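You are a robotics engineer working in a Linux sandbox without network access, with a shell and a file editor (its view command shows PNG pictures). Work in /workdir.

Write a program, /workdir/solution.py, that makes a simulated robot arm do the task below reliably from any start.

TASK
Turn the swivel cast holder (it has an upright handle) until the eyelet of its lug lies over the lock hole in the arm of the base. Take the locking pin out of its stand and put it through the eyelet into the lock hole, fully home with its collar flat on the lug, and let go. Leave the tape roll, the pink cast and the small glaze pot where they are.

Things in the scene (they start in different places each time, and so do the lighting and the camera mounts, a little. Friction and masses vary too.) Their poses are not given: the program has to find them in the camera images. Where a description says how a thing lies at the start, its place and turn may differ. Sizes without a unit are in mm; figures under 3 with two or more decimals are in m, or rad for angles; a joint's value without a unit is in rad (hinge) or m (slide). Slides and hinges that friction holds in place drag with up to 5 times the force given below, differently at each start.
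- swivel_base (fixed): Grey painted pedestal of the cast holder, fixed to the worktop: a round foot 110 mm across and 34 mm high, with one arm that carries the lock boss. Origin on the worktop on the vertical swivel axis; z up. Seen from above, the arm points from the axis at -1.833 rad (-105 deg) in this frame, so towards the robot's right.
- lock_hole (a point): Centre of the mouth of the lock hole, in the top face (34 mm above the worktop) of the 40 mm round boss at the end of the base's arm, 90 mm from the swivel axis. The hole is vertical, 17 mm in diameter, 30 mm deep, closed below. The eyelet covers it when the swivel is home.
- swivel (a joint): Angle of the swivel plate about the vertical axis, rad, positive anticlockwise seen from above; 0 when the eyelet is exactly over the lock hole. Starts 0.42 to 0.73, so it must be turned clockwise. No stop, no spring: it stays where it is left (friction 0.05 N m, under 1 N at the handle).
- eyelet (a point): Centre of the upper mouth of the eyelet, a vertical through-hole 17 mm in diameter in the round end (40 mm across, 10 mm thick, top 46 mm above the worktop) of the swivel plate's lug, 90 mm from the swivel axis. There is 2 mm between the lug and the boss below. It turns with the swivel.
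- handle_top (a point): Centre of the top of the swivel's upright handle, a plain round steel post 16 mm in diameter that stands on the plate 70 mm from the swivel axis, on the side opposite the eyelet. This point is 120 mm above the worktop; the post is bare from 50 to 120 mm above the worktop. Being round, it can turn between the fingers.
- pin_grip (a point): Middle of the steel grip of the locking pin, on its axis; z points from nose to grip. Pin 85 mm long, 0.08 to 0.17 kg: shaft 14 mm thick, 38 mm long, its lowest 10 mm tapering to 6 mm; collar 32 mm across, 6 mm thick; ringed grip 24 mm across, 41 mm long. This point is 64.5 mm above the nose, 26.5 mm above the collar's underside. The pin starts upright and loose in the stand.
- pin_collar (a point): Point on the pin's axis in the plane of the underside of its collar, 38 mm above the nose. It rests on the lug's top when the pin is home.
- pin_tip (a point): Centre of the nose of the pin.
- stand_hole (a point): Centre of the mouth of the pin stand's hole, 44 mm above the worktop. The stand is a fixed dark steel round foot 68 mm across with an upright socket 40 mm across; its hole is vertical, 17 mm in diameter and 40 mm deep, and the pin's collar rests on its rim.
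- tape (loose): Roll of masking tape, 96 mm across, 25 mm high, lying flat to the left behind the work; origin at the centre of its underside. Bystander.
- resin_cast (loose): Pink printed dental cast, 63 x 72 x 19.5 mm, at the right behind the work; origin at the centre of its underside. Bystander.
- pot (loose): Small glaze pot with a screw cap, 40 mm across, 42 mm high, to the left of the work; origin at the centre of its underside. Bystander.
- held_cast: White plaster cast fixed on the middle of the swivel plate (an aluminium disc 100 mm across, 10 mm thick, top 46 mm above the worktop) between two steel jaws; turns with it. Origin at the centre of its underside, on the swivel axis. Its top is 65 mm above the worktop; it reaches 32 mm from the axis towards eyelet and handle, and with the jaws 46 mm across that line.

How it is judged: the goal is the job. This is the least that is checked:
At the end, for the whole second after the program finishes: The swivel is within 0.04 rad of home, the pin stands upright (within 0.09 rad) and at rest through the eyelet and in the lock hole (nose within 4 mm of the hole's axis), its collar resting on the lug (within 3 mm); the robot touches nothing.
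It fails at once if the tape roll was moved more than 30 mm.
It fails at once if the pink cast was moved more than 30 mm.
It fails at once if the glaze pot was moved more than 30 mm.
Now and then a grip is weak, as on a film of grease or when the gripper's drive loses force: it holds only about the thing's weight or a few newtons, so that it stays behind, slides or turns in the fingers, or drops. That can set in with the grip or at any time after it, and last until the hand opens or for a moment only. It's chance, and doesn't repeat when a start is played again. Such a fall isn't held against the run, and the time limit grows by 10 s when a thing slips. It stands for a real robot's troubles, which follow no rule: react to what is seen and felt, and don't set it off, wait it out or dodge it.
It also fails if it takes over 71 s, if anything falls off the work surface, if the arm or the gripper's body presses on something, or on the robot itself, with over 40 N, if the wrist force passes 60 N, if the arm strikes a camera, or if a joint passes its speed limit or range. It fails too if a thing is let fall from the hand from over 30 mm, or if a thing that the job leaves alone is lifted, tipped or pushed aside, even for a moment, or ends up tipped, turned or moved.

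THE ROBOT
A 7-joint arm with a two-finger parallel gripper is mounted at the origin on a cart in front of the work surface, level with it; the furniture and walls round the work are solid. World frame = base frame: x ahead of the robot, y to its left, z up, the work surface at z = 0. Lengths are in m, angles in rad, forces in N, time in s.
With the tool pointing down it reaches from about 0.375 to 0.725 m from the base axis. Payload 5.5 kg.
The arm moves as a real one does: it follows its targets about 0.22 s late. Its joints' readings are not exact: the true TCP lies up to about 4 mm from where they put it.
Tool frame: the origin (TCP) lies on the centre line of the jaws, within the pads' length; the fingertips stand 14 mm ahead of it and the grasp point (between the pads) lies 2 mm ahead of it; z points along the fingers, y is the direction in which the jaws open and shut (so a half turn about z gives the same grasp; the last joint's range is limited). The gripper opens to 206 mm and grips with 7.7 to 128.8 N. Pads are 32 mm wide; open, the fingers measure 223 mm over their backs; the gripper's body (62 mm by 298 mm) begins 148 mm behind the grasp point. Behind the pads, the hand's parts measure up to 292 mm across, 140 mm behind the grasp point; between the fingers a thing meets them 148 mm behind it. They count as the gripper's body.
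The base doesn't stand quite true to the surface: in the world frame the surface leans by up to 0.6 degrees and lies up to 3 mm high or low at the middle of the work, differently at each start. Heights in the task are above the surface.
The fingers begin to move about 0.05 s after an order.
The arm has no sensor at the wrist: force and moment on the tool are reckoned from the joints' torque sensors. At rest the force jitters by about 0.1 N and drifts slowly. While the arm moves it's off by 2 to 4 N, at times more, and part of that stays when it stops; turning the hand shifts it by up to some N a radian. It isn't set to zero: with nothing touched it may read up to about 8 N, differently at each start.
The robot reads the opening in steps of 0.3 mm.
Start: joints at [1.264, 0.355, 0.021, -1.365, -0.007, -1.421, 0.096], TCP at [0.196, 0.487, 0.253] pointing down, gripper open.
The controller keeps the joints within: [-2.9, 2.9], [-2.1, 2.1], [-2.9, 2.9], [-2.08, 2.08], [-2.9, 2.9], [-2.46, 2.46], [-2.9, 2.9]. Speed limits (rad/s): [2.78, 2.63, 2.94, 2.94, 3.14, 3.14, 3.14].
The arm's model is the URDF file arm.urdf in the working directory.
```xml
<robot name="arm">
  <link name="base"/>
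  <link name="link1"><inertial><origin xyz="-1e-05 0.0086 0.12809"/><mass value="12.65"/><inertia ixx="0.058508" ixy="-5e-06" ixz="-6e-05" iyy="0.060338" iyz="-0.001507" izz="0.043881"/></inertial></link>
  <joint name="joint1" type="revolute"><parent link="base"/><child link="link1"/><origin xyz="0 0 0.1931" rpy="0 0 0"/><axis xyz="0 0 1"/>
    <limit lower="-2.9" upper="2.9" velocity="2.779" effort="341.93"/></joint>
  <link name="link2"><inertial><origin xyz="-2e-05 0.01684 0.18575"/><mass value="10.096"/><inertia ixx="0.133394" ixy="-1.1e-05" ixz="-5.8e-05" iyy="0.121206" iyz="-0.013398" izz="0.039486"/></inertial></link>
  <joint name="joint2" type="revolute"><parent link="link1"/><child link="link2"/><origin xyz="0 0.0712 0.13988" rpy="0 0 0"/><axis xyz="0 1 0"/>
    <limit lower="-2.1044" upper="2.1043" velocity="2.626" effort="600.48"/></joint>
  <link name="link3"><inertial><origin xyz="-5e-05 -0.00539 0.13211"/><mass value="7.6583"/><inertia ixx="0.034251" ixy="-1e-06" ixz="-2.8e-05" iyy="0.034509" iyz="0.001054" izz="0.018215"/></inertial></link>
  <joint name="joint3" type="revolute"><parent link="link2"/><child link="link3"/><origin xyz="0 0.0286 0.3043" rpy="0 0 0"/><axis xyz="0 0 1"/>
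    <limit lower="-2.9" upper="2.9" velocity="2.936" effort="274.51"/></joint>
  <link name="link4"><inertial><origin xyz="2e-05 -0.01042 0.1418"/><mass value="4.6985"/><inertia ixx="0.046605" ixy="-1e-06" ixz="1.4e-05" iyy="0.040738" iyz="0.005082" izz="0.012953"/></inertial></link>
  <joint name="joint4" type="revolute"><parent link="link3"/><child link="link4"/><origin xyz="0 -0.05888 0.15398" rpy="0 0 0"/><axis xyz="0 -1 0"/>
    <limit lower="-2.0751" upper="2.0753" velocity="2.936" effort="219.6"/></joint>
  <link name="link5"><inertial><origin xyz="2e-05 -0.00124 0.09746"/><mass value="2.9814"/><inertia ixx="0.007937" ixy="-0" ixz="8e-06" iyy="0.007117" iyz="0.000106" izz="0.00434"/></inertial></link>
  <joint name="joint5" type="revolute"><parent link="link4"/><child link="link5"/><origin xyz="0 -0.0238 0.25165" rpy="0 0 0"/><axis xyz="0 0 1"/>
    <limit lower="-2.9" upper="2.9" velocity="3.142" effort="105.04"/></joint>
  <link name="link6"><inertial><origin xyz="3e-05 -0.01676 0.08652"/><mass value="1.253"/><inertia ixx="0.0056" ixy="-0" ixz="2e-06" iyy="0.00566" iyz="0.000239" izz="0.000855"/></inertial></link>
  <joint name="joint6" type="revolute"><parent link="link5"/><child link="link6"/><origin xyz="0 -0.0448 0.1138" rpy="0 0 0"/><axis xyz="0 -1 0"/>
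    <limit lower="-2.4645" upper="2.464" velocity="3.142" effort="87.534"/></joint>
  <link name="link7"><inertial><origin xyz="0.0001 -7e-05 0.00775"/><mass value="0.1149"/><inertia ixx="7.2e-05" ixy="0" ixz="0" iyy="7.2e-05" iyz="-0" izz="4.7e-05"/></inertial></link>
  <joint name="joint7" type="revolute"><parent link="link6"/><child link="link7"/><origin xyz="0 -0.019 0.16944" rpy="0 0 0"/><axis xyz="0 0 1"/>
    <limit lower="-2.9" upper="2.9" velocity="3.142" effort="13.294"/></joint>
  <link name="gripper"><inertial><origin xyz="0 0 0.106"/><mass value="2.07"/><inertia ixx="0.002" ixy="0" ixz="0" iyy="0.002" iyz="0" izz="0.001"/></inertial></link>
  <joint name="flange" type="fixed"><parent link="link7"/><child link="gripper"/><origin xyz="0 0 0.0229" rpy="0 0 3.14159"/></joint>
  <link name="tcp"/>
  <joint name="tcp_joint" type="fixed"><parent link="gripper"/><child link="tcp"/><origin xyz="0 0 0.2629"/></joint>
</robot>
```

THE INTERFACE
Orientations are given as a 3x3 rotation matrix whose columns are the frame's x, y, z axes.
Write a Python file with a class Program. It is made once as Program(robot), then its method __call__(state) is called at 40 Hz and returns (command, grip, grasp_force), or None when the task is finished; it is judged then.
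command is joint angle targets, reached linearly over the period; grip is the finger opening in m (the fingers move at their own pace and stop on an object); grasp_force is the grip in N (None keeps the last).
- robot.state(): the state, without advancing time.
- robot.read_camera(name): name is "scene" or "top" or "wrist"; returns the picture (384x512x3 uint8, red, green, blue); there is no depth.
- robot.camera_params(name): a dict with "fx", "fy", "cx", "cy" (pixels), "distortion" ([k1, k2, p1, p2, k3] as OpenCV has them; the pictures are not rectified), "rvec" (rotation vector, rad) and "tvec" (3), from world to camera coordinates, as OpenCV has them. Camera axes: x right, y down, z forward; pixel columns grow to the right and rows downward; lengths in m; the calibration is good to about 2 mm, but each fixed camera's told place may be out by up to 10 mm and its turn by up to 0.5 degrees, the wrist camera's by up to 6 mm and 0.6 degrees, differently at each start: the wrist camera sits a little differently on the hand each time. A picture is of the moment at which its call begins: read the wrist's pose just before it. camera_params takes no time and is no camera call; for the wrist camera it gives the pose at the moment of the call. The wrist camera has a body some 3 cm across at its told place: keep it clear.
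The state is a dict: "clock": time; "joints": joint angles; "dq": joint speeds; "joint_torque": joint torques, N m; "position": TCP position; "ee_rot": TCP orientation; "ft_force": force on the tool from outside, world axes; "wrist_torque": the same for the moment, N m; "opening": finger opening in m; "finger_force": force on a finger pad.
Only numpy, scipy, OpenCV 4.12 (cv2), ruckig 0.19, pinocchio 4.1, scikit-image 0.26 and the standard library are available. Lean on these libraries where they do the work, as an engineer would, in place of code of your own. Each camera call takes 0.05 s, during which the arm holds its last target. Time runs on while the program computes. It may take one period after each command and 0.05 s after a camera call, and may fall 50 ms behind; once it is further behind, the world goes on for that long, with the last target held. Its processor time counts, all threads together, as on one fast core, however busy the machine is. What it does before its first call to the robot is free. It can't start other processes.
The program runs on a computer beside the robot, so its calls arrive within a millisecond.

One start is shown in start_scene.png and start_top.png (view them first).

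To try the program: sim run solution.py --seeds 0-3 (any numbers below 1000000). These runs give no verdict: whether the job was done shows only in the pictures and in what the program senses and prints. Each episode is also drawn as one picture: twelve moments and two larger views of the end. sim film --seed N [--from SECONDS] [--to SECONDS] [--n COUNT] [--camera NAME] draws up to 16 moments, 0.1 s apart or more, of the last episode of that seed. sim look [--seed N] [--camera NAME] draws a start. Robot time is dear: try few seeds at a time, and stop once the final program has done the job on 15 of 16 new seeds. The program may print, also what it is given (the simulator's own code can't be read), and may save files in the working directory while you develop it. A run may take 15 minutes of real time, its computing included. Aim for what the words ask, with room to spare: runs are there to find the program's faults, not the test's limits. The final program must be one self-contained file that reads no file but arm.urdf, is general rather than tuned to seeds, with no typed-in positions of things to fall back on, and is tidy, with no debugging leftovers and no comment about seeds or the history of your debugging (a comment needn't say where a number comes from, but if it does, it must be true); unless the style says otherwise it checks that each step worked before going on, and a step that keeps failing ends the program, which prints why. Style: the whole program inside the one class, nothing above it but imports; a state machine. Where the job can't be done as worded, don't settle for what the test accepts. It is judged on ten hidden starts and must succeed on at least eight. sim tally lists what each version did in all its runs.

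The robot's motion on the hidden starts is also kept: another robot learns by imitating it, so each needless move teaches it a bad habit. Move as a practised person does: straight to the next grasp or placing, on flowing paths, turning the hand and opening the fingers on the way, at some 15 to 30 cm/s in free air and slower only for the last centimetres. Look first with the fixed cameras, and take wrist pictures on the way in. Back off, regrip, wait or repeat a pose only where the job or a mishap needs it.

View /workdir/start_scene.png

View /workdir/start_top.png

```bash
cd /workdir; ls -la; sim --help; sim run --help; sim look --help; sim film --help; nproc; python -V
```

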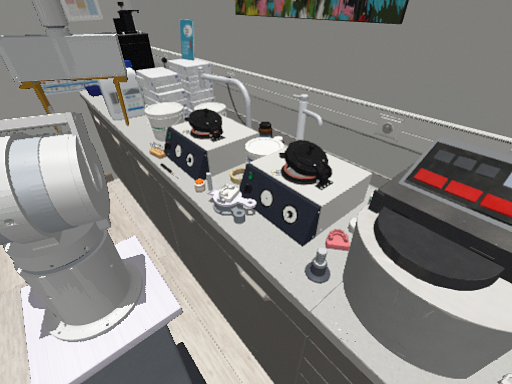

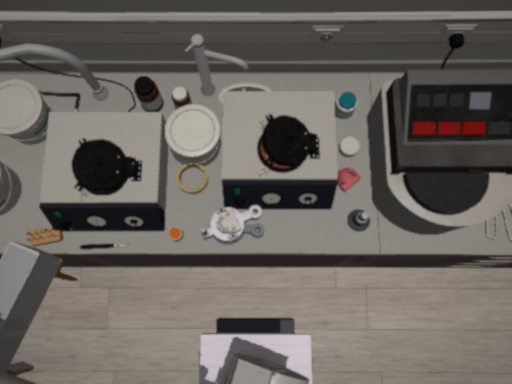

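```text
total 528
drwxr-xr-x  3 agent agent   4096 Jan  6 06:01 .
drwxr-xr-x 23 root  root    4096 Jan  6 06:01 ..
-rw-r--r--  1 agent agent   3490 Jan  1  1970 arm.urdf
drwxr-xr-x  2 agent agent   4096 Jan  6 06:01 pics
-rw-r--r--  1 agent agent 303896 Jan  1  1970 start_scene.png
-rw-r--r--  1 agent agent 215534 Jan  1  1970 start_top.png
usage: sim [-h] {run,look,film,tally} ...

positional arguments:
  {run,look,film,tally}

options:
  -h, --help            show this help message and exit
usage: sim run [-h] [--seeds SEEDS] [--film] program

positional arguments:
  program

options:
  -h, --help     show this help message and exit
  --seeds SEEDS
  --film
usage: sim look [-h] [--seed SEED] [--camera CAMERA]

options:
  -h, --help       show this help message and exit
  --seed SEED
  --camera CAMERA
usage: sim film [-h] [--seed SEED] [--from START] [--to STOP] [--n N]
                [--camera CAMERA]

options:
  -h, --help       show this help message and exit
  --seed SEED
  --from START
  --to STOP
  --n N
  --camera CAMERA
4
Python 3.13.15
```

```bash
cd /workdir; ls pics; mkdir -p dev; cat > dev/probe.py <<'E'
import numpy as np, cv2, pickle, time, os
class Program:
    def __init__(s, robot):
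        s.r=robot
    def __call__(s, st):
        d={'state':st}
        for n in ('scene','top','wrist'):
            d[n]=(s.r.camera_params(n), s.r.read_camera(n))
            print(n,d[n][0])
        print(st)
        k=len([f for f in os.listdir('dev') if f.startswith('probe_')])
        pickle.dump(d,open(f'dev/probe_{k}.pkl','wb'))
        return None
E
sim run dev/probe.py --seeds 0-5; ls dev pics
```

```text
seed 0: ran (1.45 s)
  peaks (forces smoothed over 0.04 s; joint_speed as a share of its limit): {'wrist_N': 0.06, 'joint_speed': 0.0}
  printed:
    scene {'fx': 256.7440606683933, 'fy': 256.7440606683933, 'cx': 253.91585846346135, 'cy': 193.14030896294008, 'distortion': array([0.00578373, 0.        , 0.        , 0.        , 0.        ]), 'rvec': array([ 2.09144321, -0.77909257,  0.34746264]), 'tvec': array([-0.39856838,  0.27396244,  0.65759678])}
    top {'fx': 462.0330830791501, 'fy': 462.0330830791501, 'cx': 251.90356292085775, 'cy': 196.9966465032615, 'distortion': array([0.03088686, 0.        , 0.        , 0.        , 0.        ]), 'rvec': array([ 2.09794513, -2.11379975,  0.2235363 ]), 'tvec': array([0.01160817, 0.54225299, 1.29863932])}
    wrist {'fx': 338.74856055497025, 'fy': 338.74856055497025, 'cx': 252.19596836551094, 'cy': 191.5643557594316, 'distortion': array([-0.03006966,  0.        ,  0.        ,  0.        ,  0.        ]), 'rvec': array([-2.86773738,  0.55416875,  0.06382911]), 'tvec': array([0.0215535 , 0.48347828, 0.61707292])}
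    {'clock': 0.0, 'joints': array([ 1.26349759,  0.35517571,  0.02126454, -1.36592968, -0.00733328,
           -1.4215064 ,  0.09550505]), 'dq': array([-0.00306554, -0.0012226 , -0.00251471, -0.00022452,  0.00157717,
            0.00494819,  0.00041561]), 'joint_torque': array([  0.65153996, -75.24470132,  -3.30484345,  28.8713548 ,
            -1.6923726 ,  -0.6502666 ,  -0.10173034]), 'position': array([0.1954117 , 0.48688264, 0.2521006 ]), 'ee_rot': array([[ 3.72562007e-01,  9.28007213e-01, -4.03629914e-04],
           [ 9.28006814e-01, -3.72562221e-01, -8.62413154e-04],
           [-9.50702885e-04, -5.32689360e-05, -9.99999547e-01]]), 'ft_force': array([ 1.77607147,  1.41775045, -2.24741455]), 'wrist_torque': array([ 0.17225354, -0.39110703, -0.11111524]), 'finger_force': 0.0, 'opening': 0.205712}
seed 1: ran (1.45 s)
  peaks (forces smoothed over 0.04 s; joint_speed as a share of its limit): {'wrist_N': 0.09, 'joint_speed': 0.0}
  printed:
    scene {'fx': 256.7440606683933, 'fy': 256.7440606683933, 'cx': 253.91585846346135, 'cy': 193.14030896294008, 'distortion': array([0.00578373, 0.        , 0.        , 0.        , 0.        ]), 'rvec': array([ 2.10347767, -0.76597835,  0.37089294]), 'tvec': array([-0.41480232,  0.28501927,  0.62915102])}
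    top {'fx': 462.0330830791501, 'fy': 462.0330830791501, 'cx': 251.90356292085775, 'cy': 196.9966465032615, 'distortion': array([0.03088686, 0.        , 0.        , 0.        , 0.        ]), 'rvec': array([ 2.10670627, -2.14649014,  0.19861851]), 'tvec': array([0.00568295, 0.50456164, 1.30612244])}
    wrist {'fx': 338.74856055497025, 'fy': 338.74856055497025, 'cx': 252.19596836551094, 'cy': 191.5643557594316, 'distortion': array([-0.03006966,  0.        ,  0.        ,  0.        ,  0.        ]), 'rvec': array([-2.86774422,  0.55415872,  0.06383025]), 'tvec': array([0.02156032, 0.48348221, 0.61706976])}
    {'clock': 0.0, 'joints': array([ 1.26350643,  0.35517555,  0.02126159, -1.3659291 , -0.00733083,
           -1.42149996,  0.09549859]), 'dq': array([-0.00260898, -0.00020148,  0.00331352,  0.00249487,  0.0018333 ,
            0.00237525,  0.00140951]), 'joint_torque': array([ -0.07470584, -73.14313454,  -3.14285564,  38.97408477,
            -2.16318954,   0.69424427,  -0.11417485]), 'position': array([0.19540859, 0.48688693, 0.25210088]), 'ee_rot': array([[ 3.72550723e-01,  9.28011744e-01, -4.02940177e-04],
           [ 9.28011351e-01, -3.72550936e-01, -8.55149146e-04],
           [-9.43704190e-04, -5.53466256e-05, -9.99999553e-01]]), 'ft_force': array([-0.34027935, -2.77460298, -0.61792074]), 'wrist_torque': array([-0.10898623,  0.03491563, -0.11950858]), 'finger_force': 0.0, 'opening': 0.205712}
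seed 2: ran (1.45 s)
  peaks (forces smoothed over 0.04 s; joint_speed as a share of its limit): {'wrist_N': 0.04, 'joint_speed': 0.0}
  printed:
    scene {'fx': 256.7440606683933, 'fy': 256.7440606683933, 'cx': 253.91585846346135, 'cy': 193.14030896294008, 'distortion': array([0.00578373, 0.        , 0.        , 0.        , 0.        ]), 'rvec': array([ 2.10839892, -0.75468702,  0.37506069]), 'tvec': array([-0.4072206 ,  0.25713096,  0.65623805])}
    top {'fx': 462.0330830791501, 'fy': 462.0330830791501, 'cx': 251.90356292085775, 'cy': 196.9966465032615, 'distortion': array([0.03088686, 0.        , 0.        , 0.        , 0.        ]), 'rvec': array([ 2.07408403, -2.13065204,  0.21183551]), 'tvec': array([0.01101851, 0.52746166, 1.32456431])}
    wrist {'fx': 338.74856055497025, 'fy': 338.74856055497025, 'cx': 252.19596836551094, 'cy': 191.5643557594316, 'distortion': array([-0.03006966,  0.        ,  0.        ,  0.        ,  0.        ]), 'rvec': array([-2.86773731,  0.554171  ,  0.06382886]), 'tvec': array([0.0215692 , 0.48348524, 0.6170626 ])}
    {'clock': 0.0, 'joints': array([ 1.2635037 ,  0.35517926,  0.02126161, -1.36592946, -0.00733598,
           -1.42149497,  0.09550076]), 'dq': array([ 0.00181258,  0.00114815,  0.00181175, -0.00232195,  0.00142774,
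            0.00083958,  0.00027937]), 'joint_torque': array([-1.71863781e-02, -7.53739168e+01, -3.94113260e+00,  2.95654834e+01,
           -2.45155120e+00, -7.18316788e-02,  1.22893820e-03]), 'position': array([0.19541265, 0.48688752, 0.25209913]), 'ee_rot': array([[ 3.72554535e-01,  9.28010216e-01, -3.97871494e-04],
           [ 9.28009823e-01, -3.72554744e-01, -8.55682197e-04],
           [-9.42310733e-04, -5.04403720e-05, -9.99999555e-01]]), 'ft_force': array([-0.15063596,  0.11267907, -2.30737424]), 'wrist_torque': array([0.07792699, 0.15446146, 0.00053615]), 'finger_force': 0.0, 'opening': 0.205712}
seed 3: ran (1.45 s)
  peaks (forces smoothed over 0.04 s; joint_speed as a share of its limit): {'wrist_N': 0.1, 'joint_speed': 0.0}
  printed:
    scene {'fx': 256.7440606683933, 'fy': 256.7440606683933, 'cx': 253.91585846346135, 'cy': 193.14030896294008, 'distortion': array([0.00578373, 0.        , 0.        , 0.        , 0.        ]), 'rvec': array([ 2.11894455, -0.69334936,  0.39125301]), 'tvec': array([-0.40684773,  0.25564537,  0.64678439])}
    top {'fx': 462.0330830791501, 'fy': 462.0330830791501, 'cx': 251.90356292085775, 'cy': 196.9966465032615, 'distortion': array([0.03088686, 0.        , 0.        , 0.        , 0.        ]), 'rvec': array([ 2.13105971, -2.09066353,  0.21914804]), 'tvec': array([-0.01714948,  0.52080174,  1.31717231])}
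    wrist {'fx': 338.74856055497025, 'fy': 338.74856055497025, 'cx': 252.19596836551094, 'cy': 191.5643557594316, 'distortion': array([-0.03006966,  0.        ,  0.        ,  0.        ,  0.        ]), 'rvec': array([-2.8677398 ,  0.55418684,  0.0638244 ]), 'tvec': array([0.02155637, 0.48348585, 0.61707147])}
    {'clock': 0.0, 'joints': array([ 1.26349499,  0.35517823,  0.02125388, -1.36592433, -0.00733019,
           -1.42149958,  0.09550179]), 'dq': array([ 3.02124260e-04,  1.63876999e-03, -6.85979302e-04, -1.62411281e-03,
           -7.04705713e-05, -1.57372685e-03, -1.40751301e-05]), 'joint_torque': array([ 1.01161296e+00, -7.30950696e+01, -3.08606525e+00,  3.66537827e+01,
           -1.69128058e+00, -3.95101624e-01, -8.18413848e-03]), 'position': array([0.19541808, 0.48688489, 0.25210154]), 'ee_rot': array([[ 3.72571144e-01,  9.28003546e-01, -4.00355278e-04],
           [ 9.28003156e-01, -3.72571356e-01, -8.53385543e-04],
           [-9.41105719e-04, -5.35841329e-05, -9.99999556e-01]]), 'ft_force': array([1.10182578, 0.93834222, 1.94434035]), 'wrist_torque': array([ 0.12533315, -0.11698251, -0.02019718]), 'finger_force': 0.0, 'opening': 0.205712}
seed 4: ran (1.45 s)
  peaks (forces smoothed over 0.04 s; joint_speed as a share of its limit): {'wrist_N': 0.06, 'joint_speed': 0.0}
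  printed:
    scene {'fx': 256.7440606683933, 'fy': 256.7440606683933, 'cx': 253.91585846346135, 'cy': 193.14030896294008, 'distortion': array([0.00578373, 0.        , 0.        , 0.        , 0.        ]), 'rvec': array([ 2.14455901, -0.77729966,  0.36709496]), 'tvec': array([-0.40955349,  0.27783769,  0.65598965])}
    top {'fx': 462.0330830791501, 'fy': 462.0330830791501, 'cx': 251.90356292085775, 'cy': 196.9966465032615, 'distortion': array([0.03088686, 0.        , 0.        , 0.        , 0.        ]), 'rvec': array([ 2.03130573, -2.18808903,  0.22779164]), 'tvec': array([0.02710618, 0.53980114, 1.28874397])}
    wrist {'fx': 338.74856055497025, 'fy': 338.74856055497025, 'cx': 252.19596836551094, 'cy': 191.5643557594316, 'distortion': array([-0.03006966,  0.        ,  0.        ,  0.        ,  0.        ]), 'rvec': array([-2.86773699,  0.55416178,  0.0638302 ]), 'tvec': array([0.02155805, 0.48347549, 0.61706931])}
    {'clock': 0.0, 'joints': array([ 1.26350523,  0.35517575,  0.02126144, -1.3659302 , -0.00733084,
           -1.42150221,  0.09549476]), 'dq': array([-8.57069552e-04, -1.47450390e-03, -1.45219593e-03,  5.68733266e-04,
            1.45311169e-03, -8.84368539e-04,  7.79517219e-06]), 'joint_torque': array([ -1.80384672, -64.05938156,  -4.8316886 ,  29.99363554,
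            -3.39766746,   0.78710615,  -0.23006831]), 'position': array([0.19540879, 0.48688512, 0.25210039]), 'ee_rot': array([[ 3.72548396e-01,  9.28012677e-01, -4.03889996e-04],
           [ 9.28012282e-01, -3.72548611e-01, -8.58573050e-04],
           [-9.47235332e-04, -5.49548646e-05, -9.99999550e-01]]), 'ft_force': array([-3.81137204, -1.17640022, -0.65991396]), 'wrist_torque': array([-0.13598056,  0.58476339, -0.22026738]), 'finger_force': 0.0, 'opening': 0.205712}
seed 5: ran (1.45 s)
  peaks (forces smoothed over 0.04 s; joint_speed as a share of its limit): {'wrist_N': 0.1, 'joint_speed': 0.0}
  printed:
    scene {'fx': 256.7440606683933, 'fy': 256.7440606683933, 'cx': 253.91585846346135, 'cy': 193.14030896294008, 'distortion': array([0.00578373, 0.        , 0.        , 0.        , 0.        ]), 'rvec': array([ 2.06468141, -0.78209099,  0.38455199]), 'tvec': array([-0.40351122,  0.3028696 ,  0.61378486])}
    top {'fx': 462.0330830791501, 'fy': 462.0330830791501, 'cx': 251.90356292085775, 'cy': 196.9966465032615, 'distortion': array([0.03088686, 0.        , 0.        , 0.        , 0.        ]), 'rvec': array([ 2.05735564, -2.14155024,  0.22705764]), 'tvec': array([0.01269618, 0.52989872, 1.31464705])}
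    wrist {'fx': 338.74856055497025, 'fy': 338.74856055497025, 'cx': 252.19596836551094, 'cy': 191.5643557594316, 'distortion': array([-0.03006966,  0.        ,  0.        ,  0.        ,  0.        ]), 'rvec': array([-2.86774358,  0.55416799,  0.06382896]), 'tvec': array([0.02156678, 0.48348931, 0.6170655 ])}
    {'clock': 0.0, 'joints': array([ 1.26350241,  0.35517653,  0.02126115, -1.36592862, -0.00733103,
           -1.42150325,  0.09549381]), 'dq': array([-1.52373258e-03, -2.72390331e-03,  8.91809142e-04, -4.47912183e-05,
            1.44377230e-03, -3.90110857e-03, -1.84378041e-03]), 'joint_torque': array([ -0.27598003, -74.71075986,  -3.83311419,  38.72956782,
            -2.09111666,   0.63114177,   0.25908696]), 'position': array([0.19541046, 0.48688472, 0.25210058]), 'ee_rot': array([[ 3.72550370e-01,  9.28011885e-01, -4.03688572e-04],
           [ 9.28011489e-01, -3.72550584e-01, -8.58879543e-04],
           [-9.47444837e-04, -5.46517417e-05, -9.99999550e-01]]), 'ft_force': array([-0.50583017, -1.36546891, -0.56719632]), 'wrist_torque': array([-0.39293986,  0.04347284,  0.2512672 ]), 'finger_force': 0.0, 'opening': 0.205712}
6 run
dev:
probe.py
probe_0.pkl
probe_1.pkl
probe_2.pkl
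probe_3.pkl
probe_4.pkl
probe_5.pkl

pics:
```

```bash
cd /workdir; cat > dev/v.py <<'E'
import pickle,cv2,numpy as np
np.set_printoptions(precision=4,suppress=True)
T=[];S=[]
for k in range(6):
    d=pickle.load(open(f'dev/probe_{k}.pkl','rb'))
    T.append(cv2.resize(d['top'][1][140:270,150:400],None,fx=3,fy=3,interpolation=cv2.INTER_CUBIC))
    S.append(cv2.resize(d['scene'][1][150:300,170:380],None,fx=3.5,fy=3.5,interpolation=cv2.INTER_CUBIC))
    for n in ('scene','top','wrist'):
        p=d[n][0];R=cv2.Rodrigues(p['rvec'])[0];c=-R.T@p['tvec']
        if n=='wrist':
            st=d['state'];print(st['ee_rot'].T@(c-st['position']));print(st['ee_rot'].T@R.T)
        else: print(n,c)
def g(L): return np.vstack([np.hstack(L[i:i+2]) for i in (0,2,4)])[...,::-1]
cv2.imwrite('dev/T.png',g(T));cv2.imwrite('dev/S.png',g(S));cv2.imwrite('dev/W.png',cv2.resize(d['wrist'][1][...,::-1],None,fx=2,fy=2))
E
python dev/v.py
```

View /workdir/dev/T.png

View /workdir/dev/S.png

View /workdir/dev/W.png

```text
scene [ 0.1105 -0.525   0.6011]
top [0.2581 0.0025 1.3762]
[ 0.0838 -0.021  -0.242 ]
[[-0.0001 -0.9751 -0.2216]
 [ 1.      0.0001 -0.0009]
 [ 0.0009 -0.2216  0.9751]]
scene [ 0.0806 -0.5461  0.5982]
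top [ 0.234  -0.0174  1.4063]
[ 0.0838 -0.021  -0.242 ]
[[-0.0001 -0.9751 -0.2216]
 [ 1.      0.0001 -0.0009]
 [ 0.0009 -0.2216  0.9751]]
scene [ 0.0866 -0.5311  0.5997]
top [ 0.2374 -0.0119  1.3964]
[ 0.0838 -0.021  -0.242 ]
[[-0.0001 -0.9751 -0.2216]
 [ 1.      0.0001 -0.0009]
 [ 0.0009 -0.2216  0.9751]]
scene [ 0.0877 -0.5482  0.5984]
top [0.2521 0.0032 1.3846]
[ 0.0838 -0.021  -0.242 ]
[[-0.0001 -0.9751 -0.2216]
 [ 1.      0.0001 -0.0009]
 [ 0.0009 -0.2216  0.9751]]
scene [ 0.1023 -0.5186  0.6291]
top [0.2578 0.0018 1.3735]
[ 0.0838 -0.021  -0.242 ]
[[-0.0001 -0.9751 -0.2216]
 [ 1.      0.0001 -0.0009]
 [ 0.0009 -0.2216  0.9751]]
scene [ 0.0966 -0.5198  0.5931]
top [ 0.2256 -0.0132  1.3993]
[ 0.0838 -0.021  -0.242 ]
[[-0.0001 -0.9751 -0.2216]
 [ 1.      0.0001 -0.0009]
 [ 0.0009 -0.2216  0.9751]]
```

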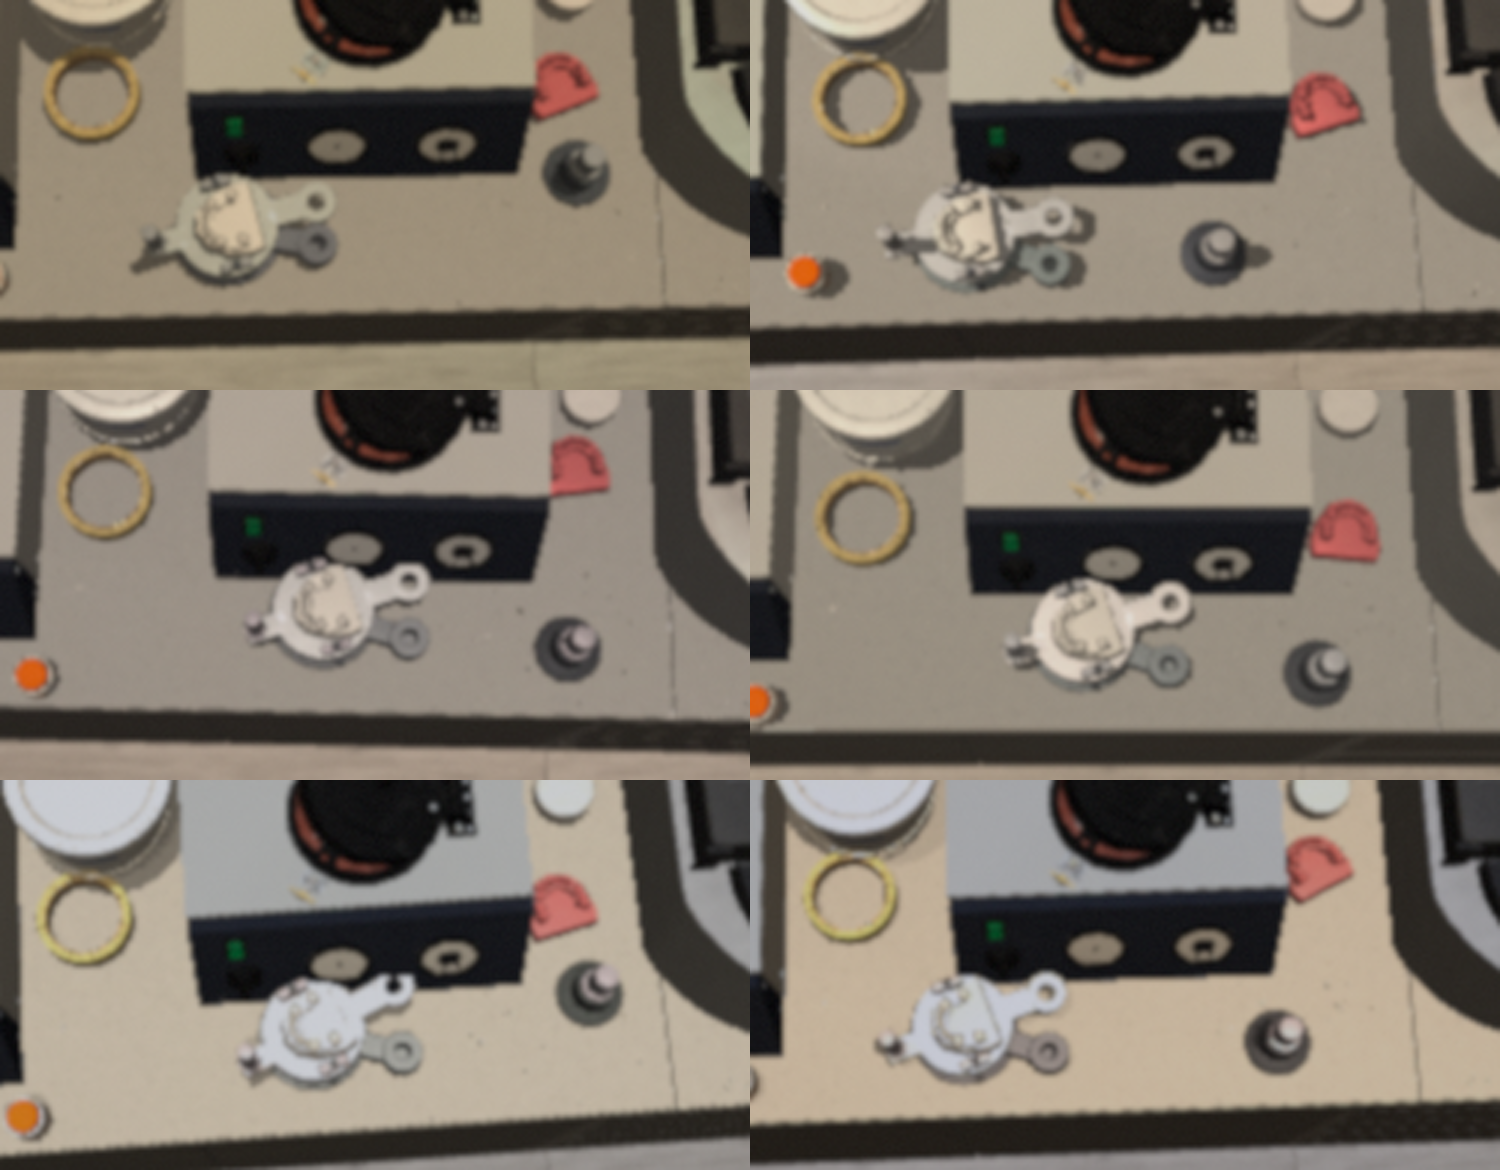

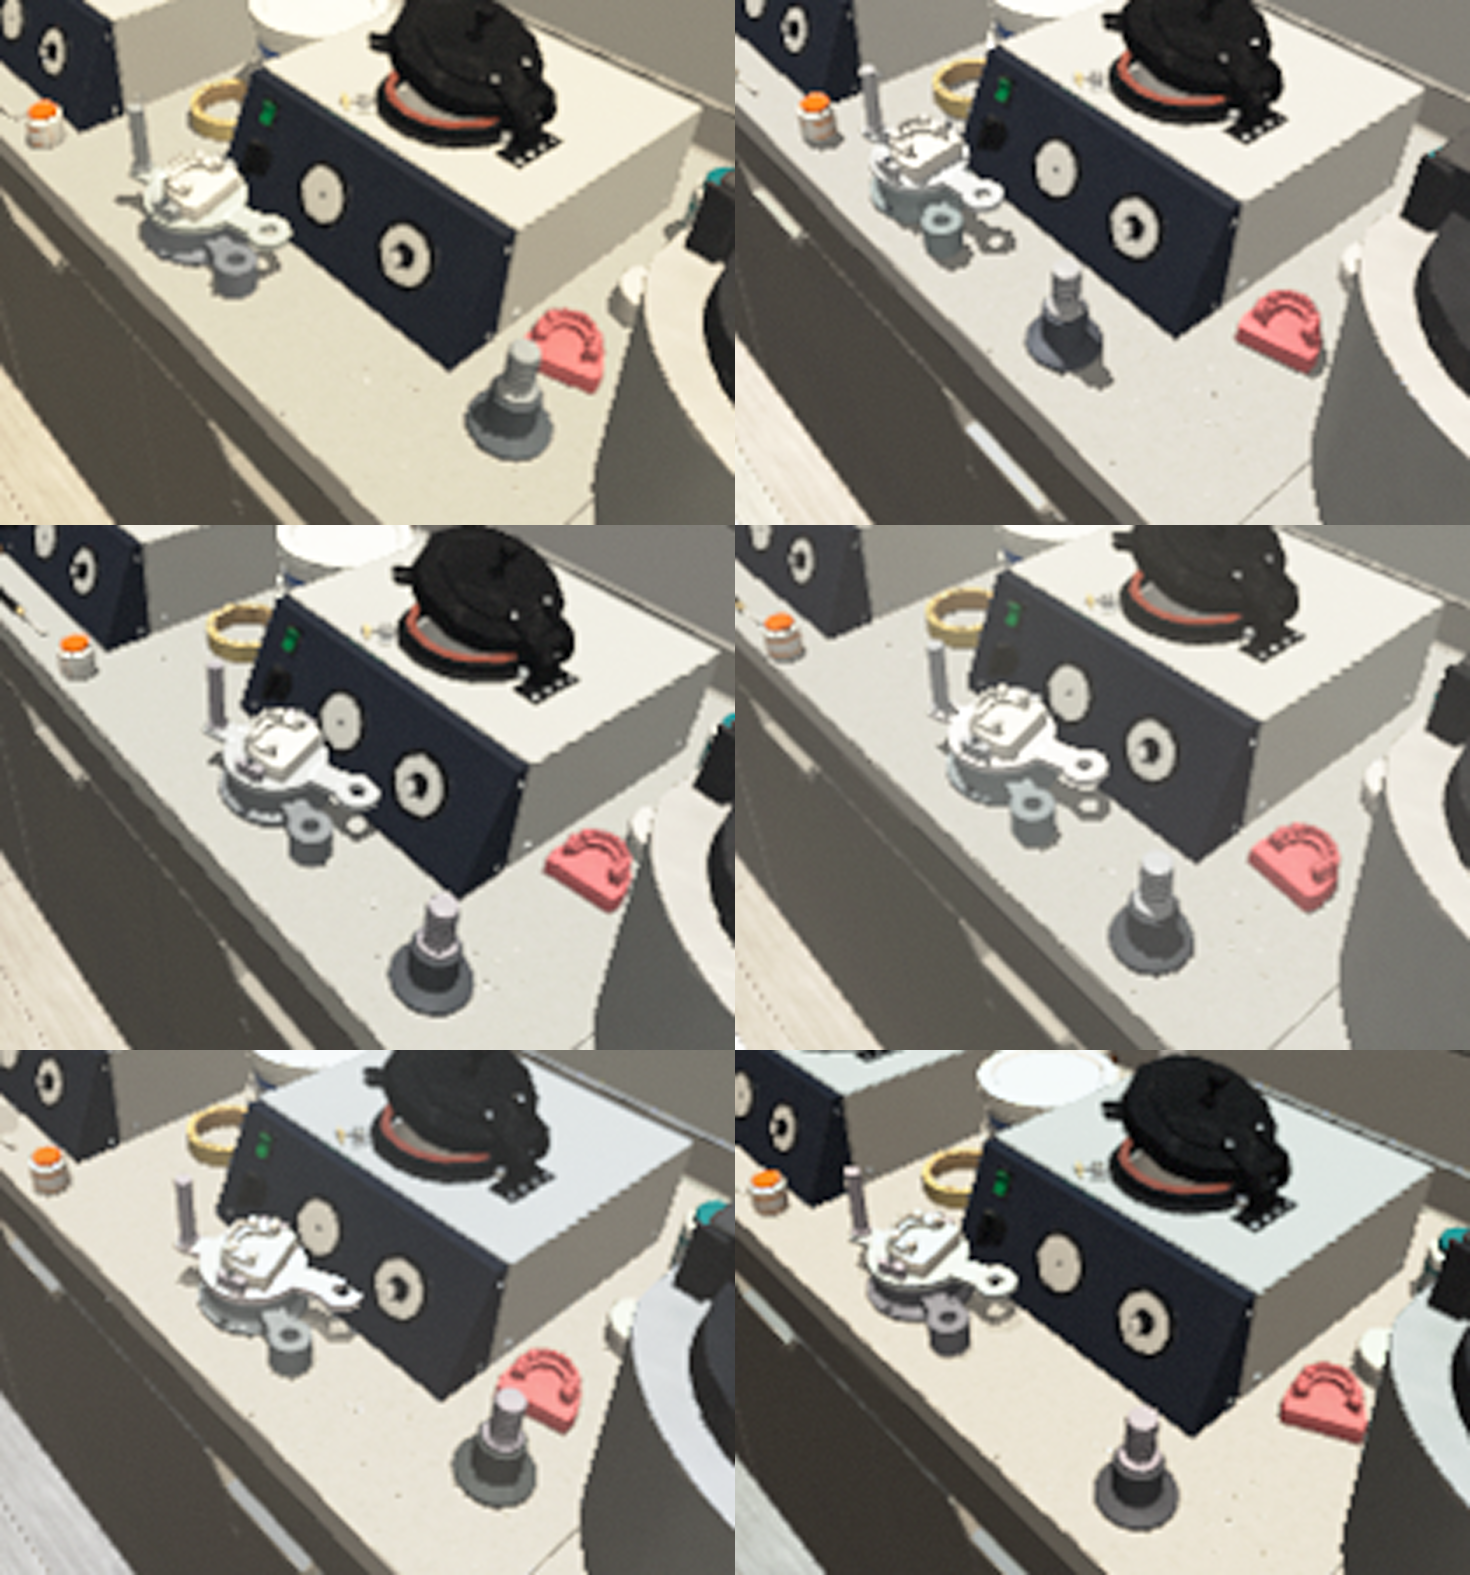

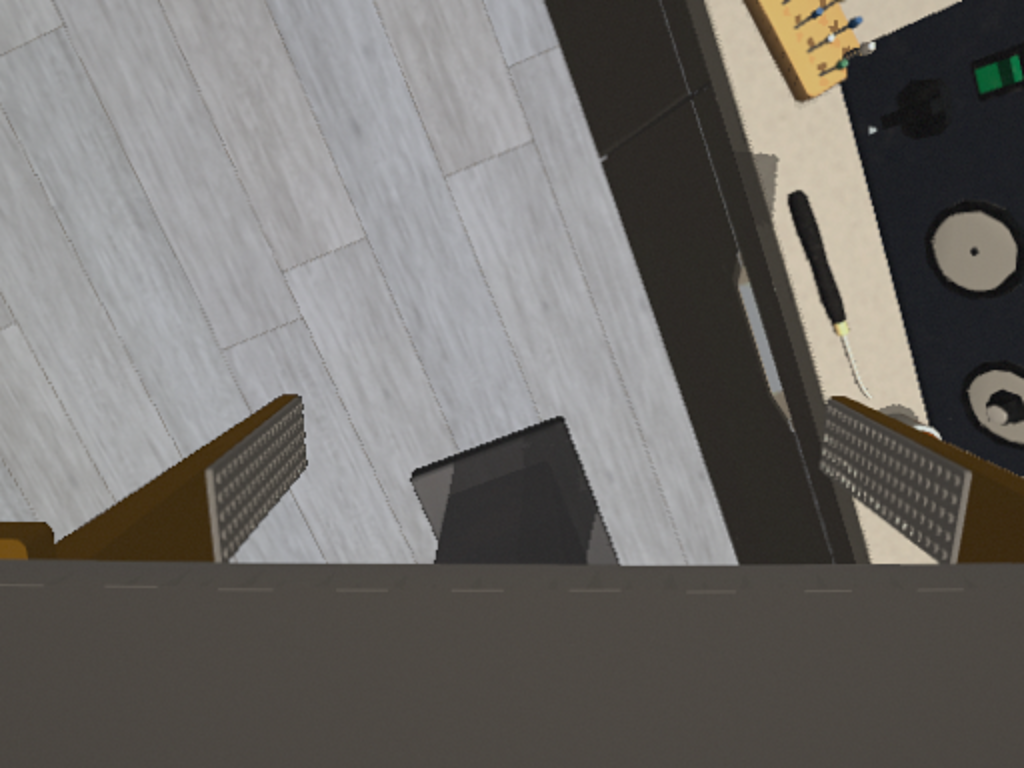

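```bash
cd /workdir; cat > dev/v2.py <<'E'
import pickle,cv2,numpy as np
d=pickle.load(open('dev/probe_3.pkl','rb'))
cv2.imwrite('dev/T.png',cv2.resize(d['top'][1][50:290,190:512,::-1],None,fx=4,fy=4,interpolation=cv2.INTER_CUBIC))
cv2.imwrite('dev/S.png',cv2.resize(d['scene'][1][110:350,190:512,::-1],None,fx=4,fy=4,interpolation=cv2.INTER_CUBIC))
E
python dev/v2.py; sim look --seed 3; sim tally
```

View /workdir/dev/T.png

View /workdir/dev/S.png

```text
picture: /workdir/pics/look_1.png
version 1, dev/probe.py: 6 runs, on seeds 0-5; peak wrist force 0 N, highest fall 0 mm, largest shift of a thing to be left alone 0 mm
The program as it stands hasn't run.
```

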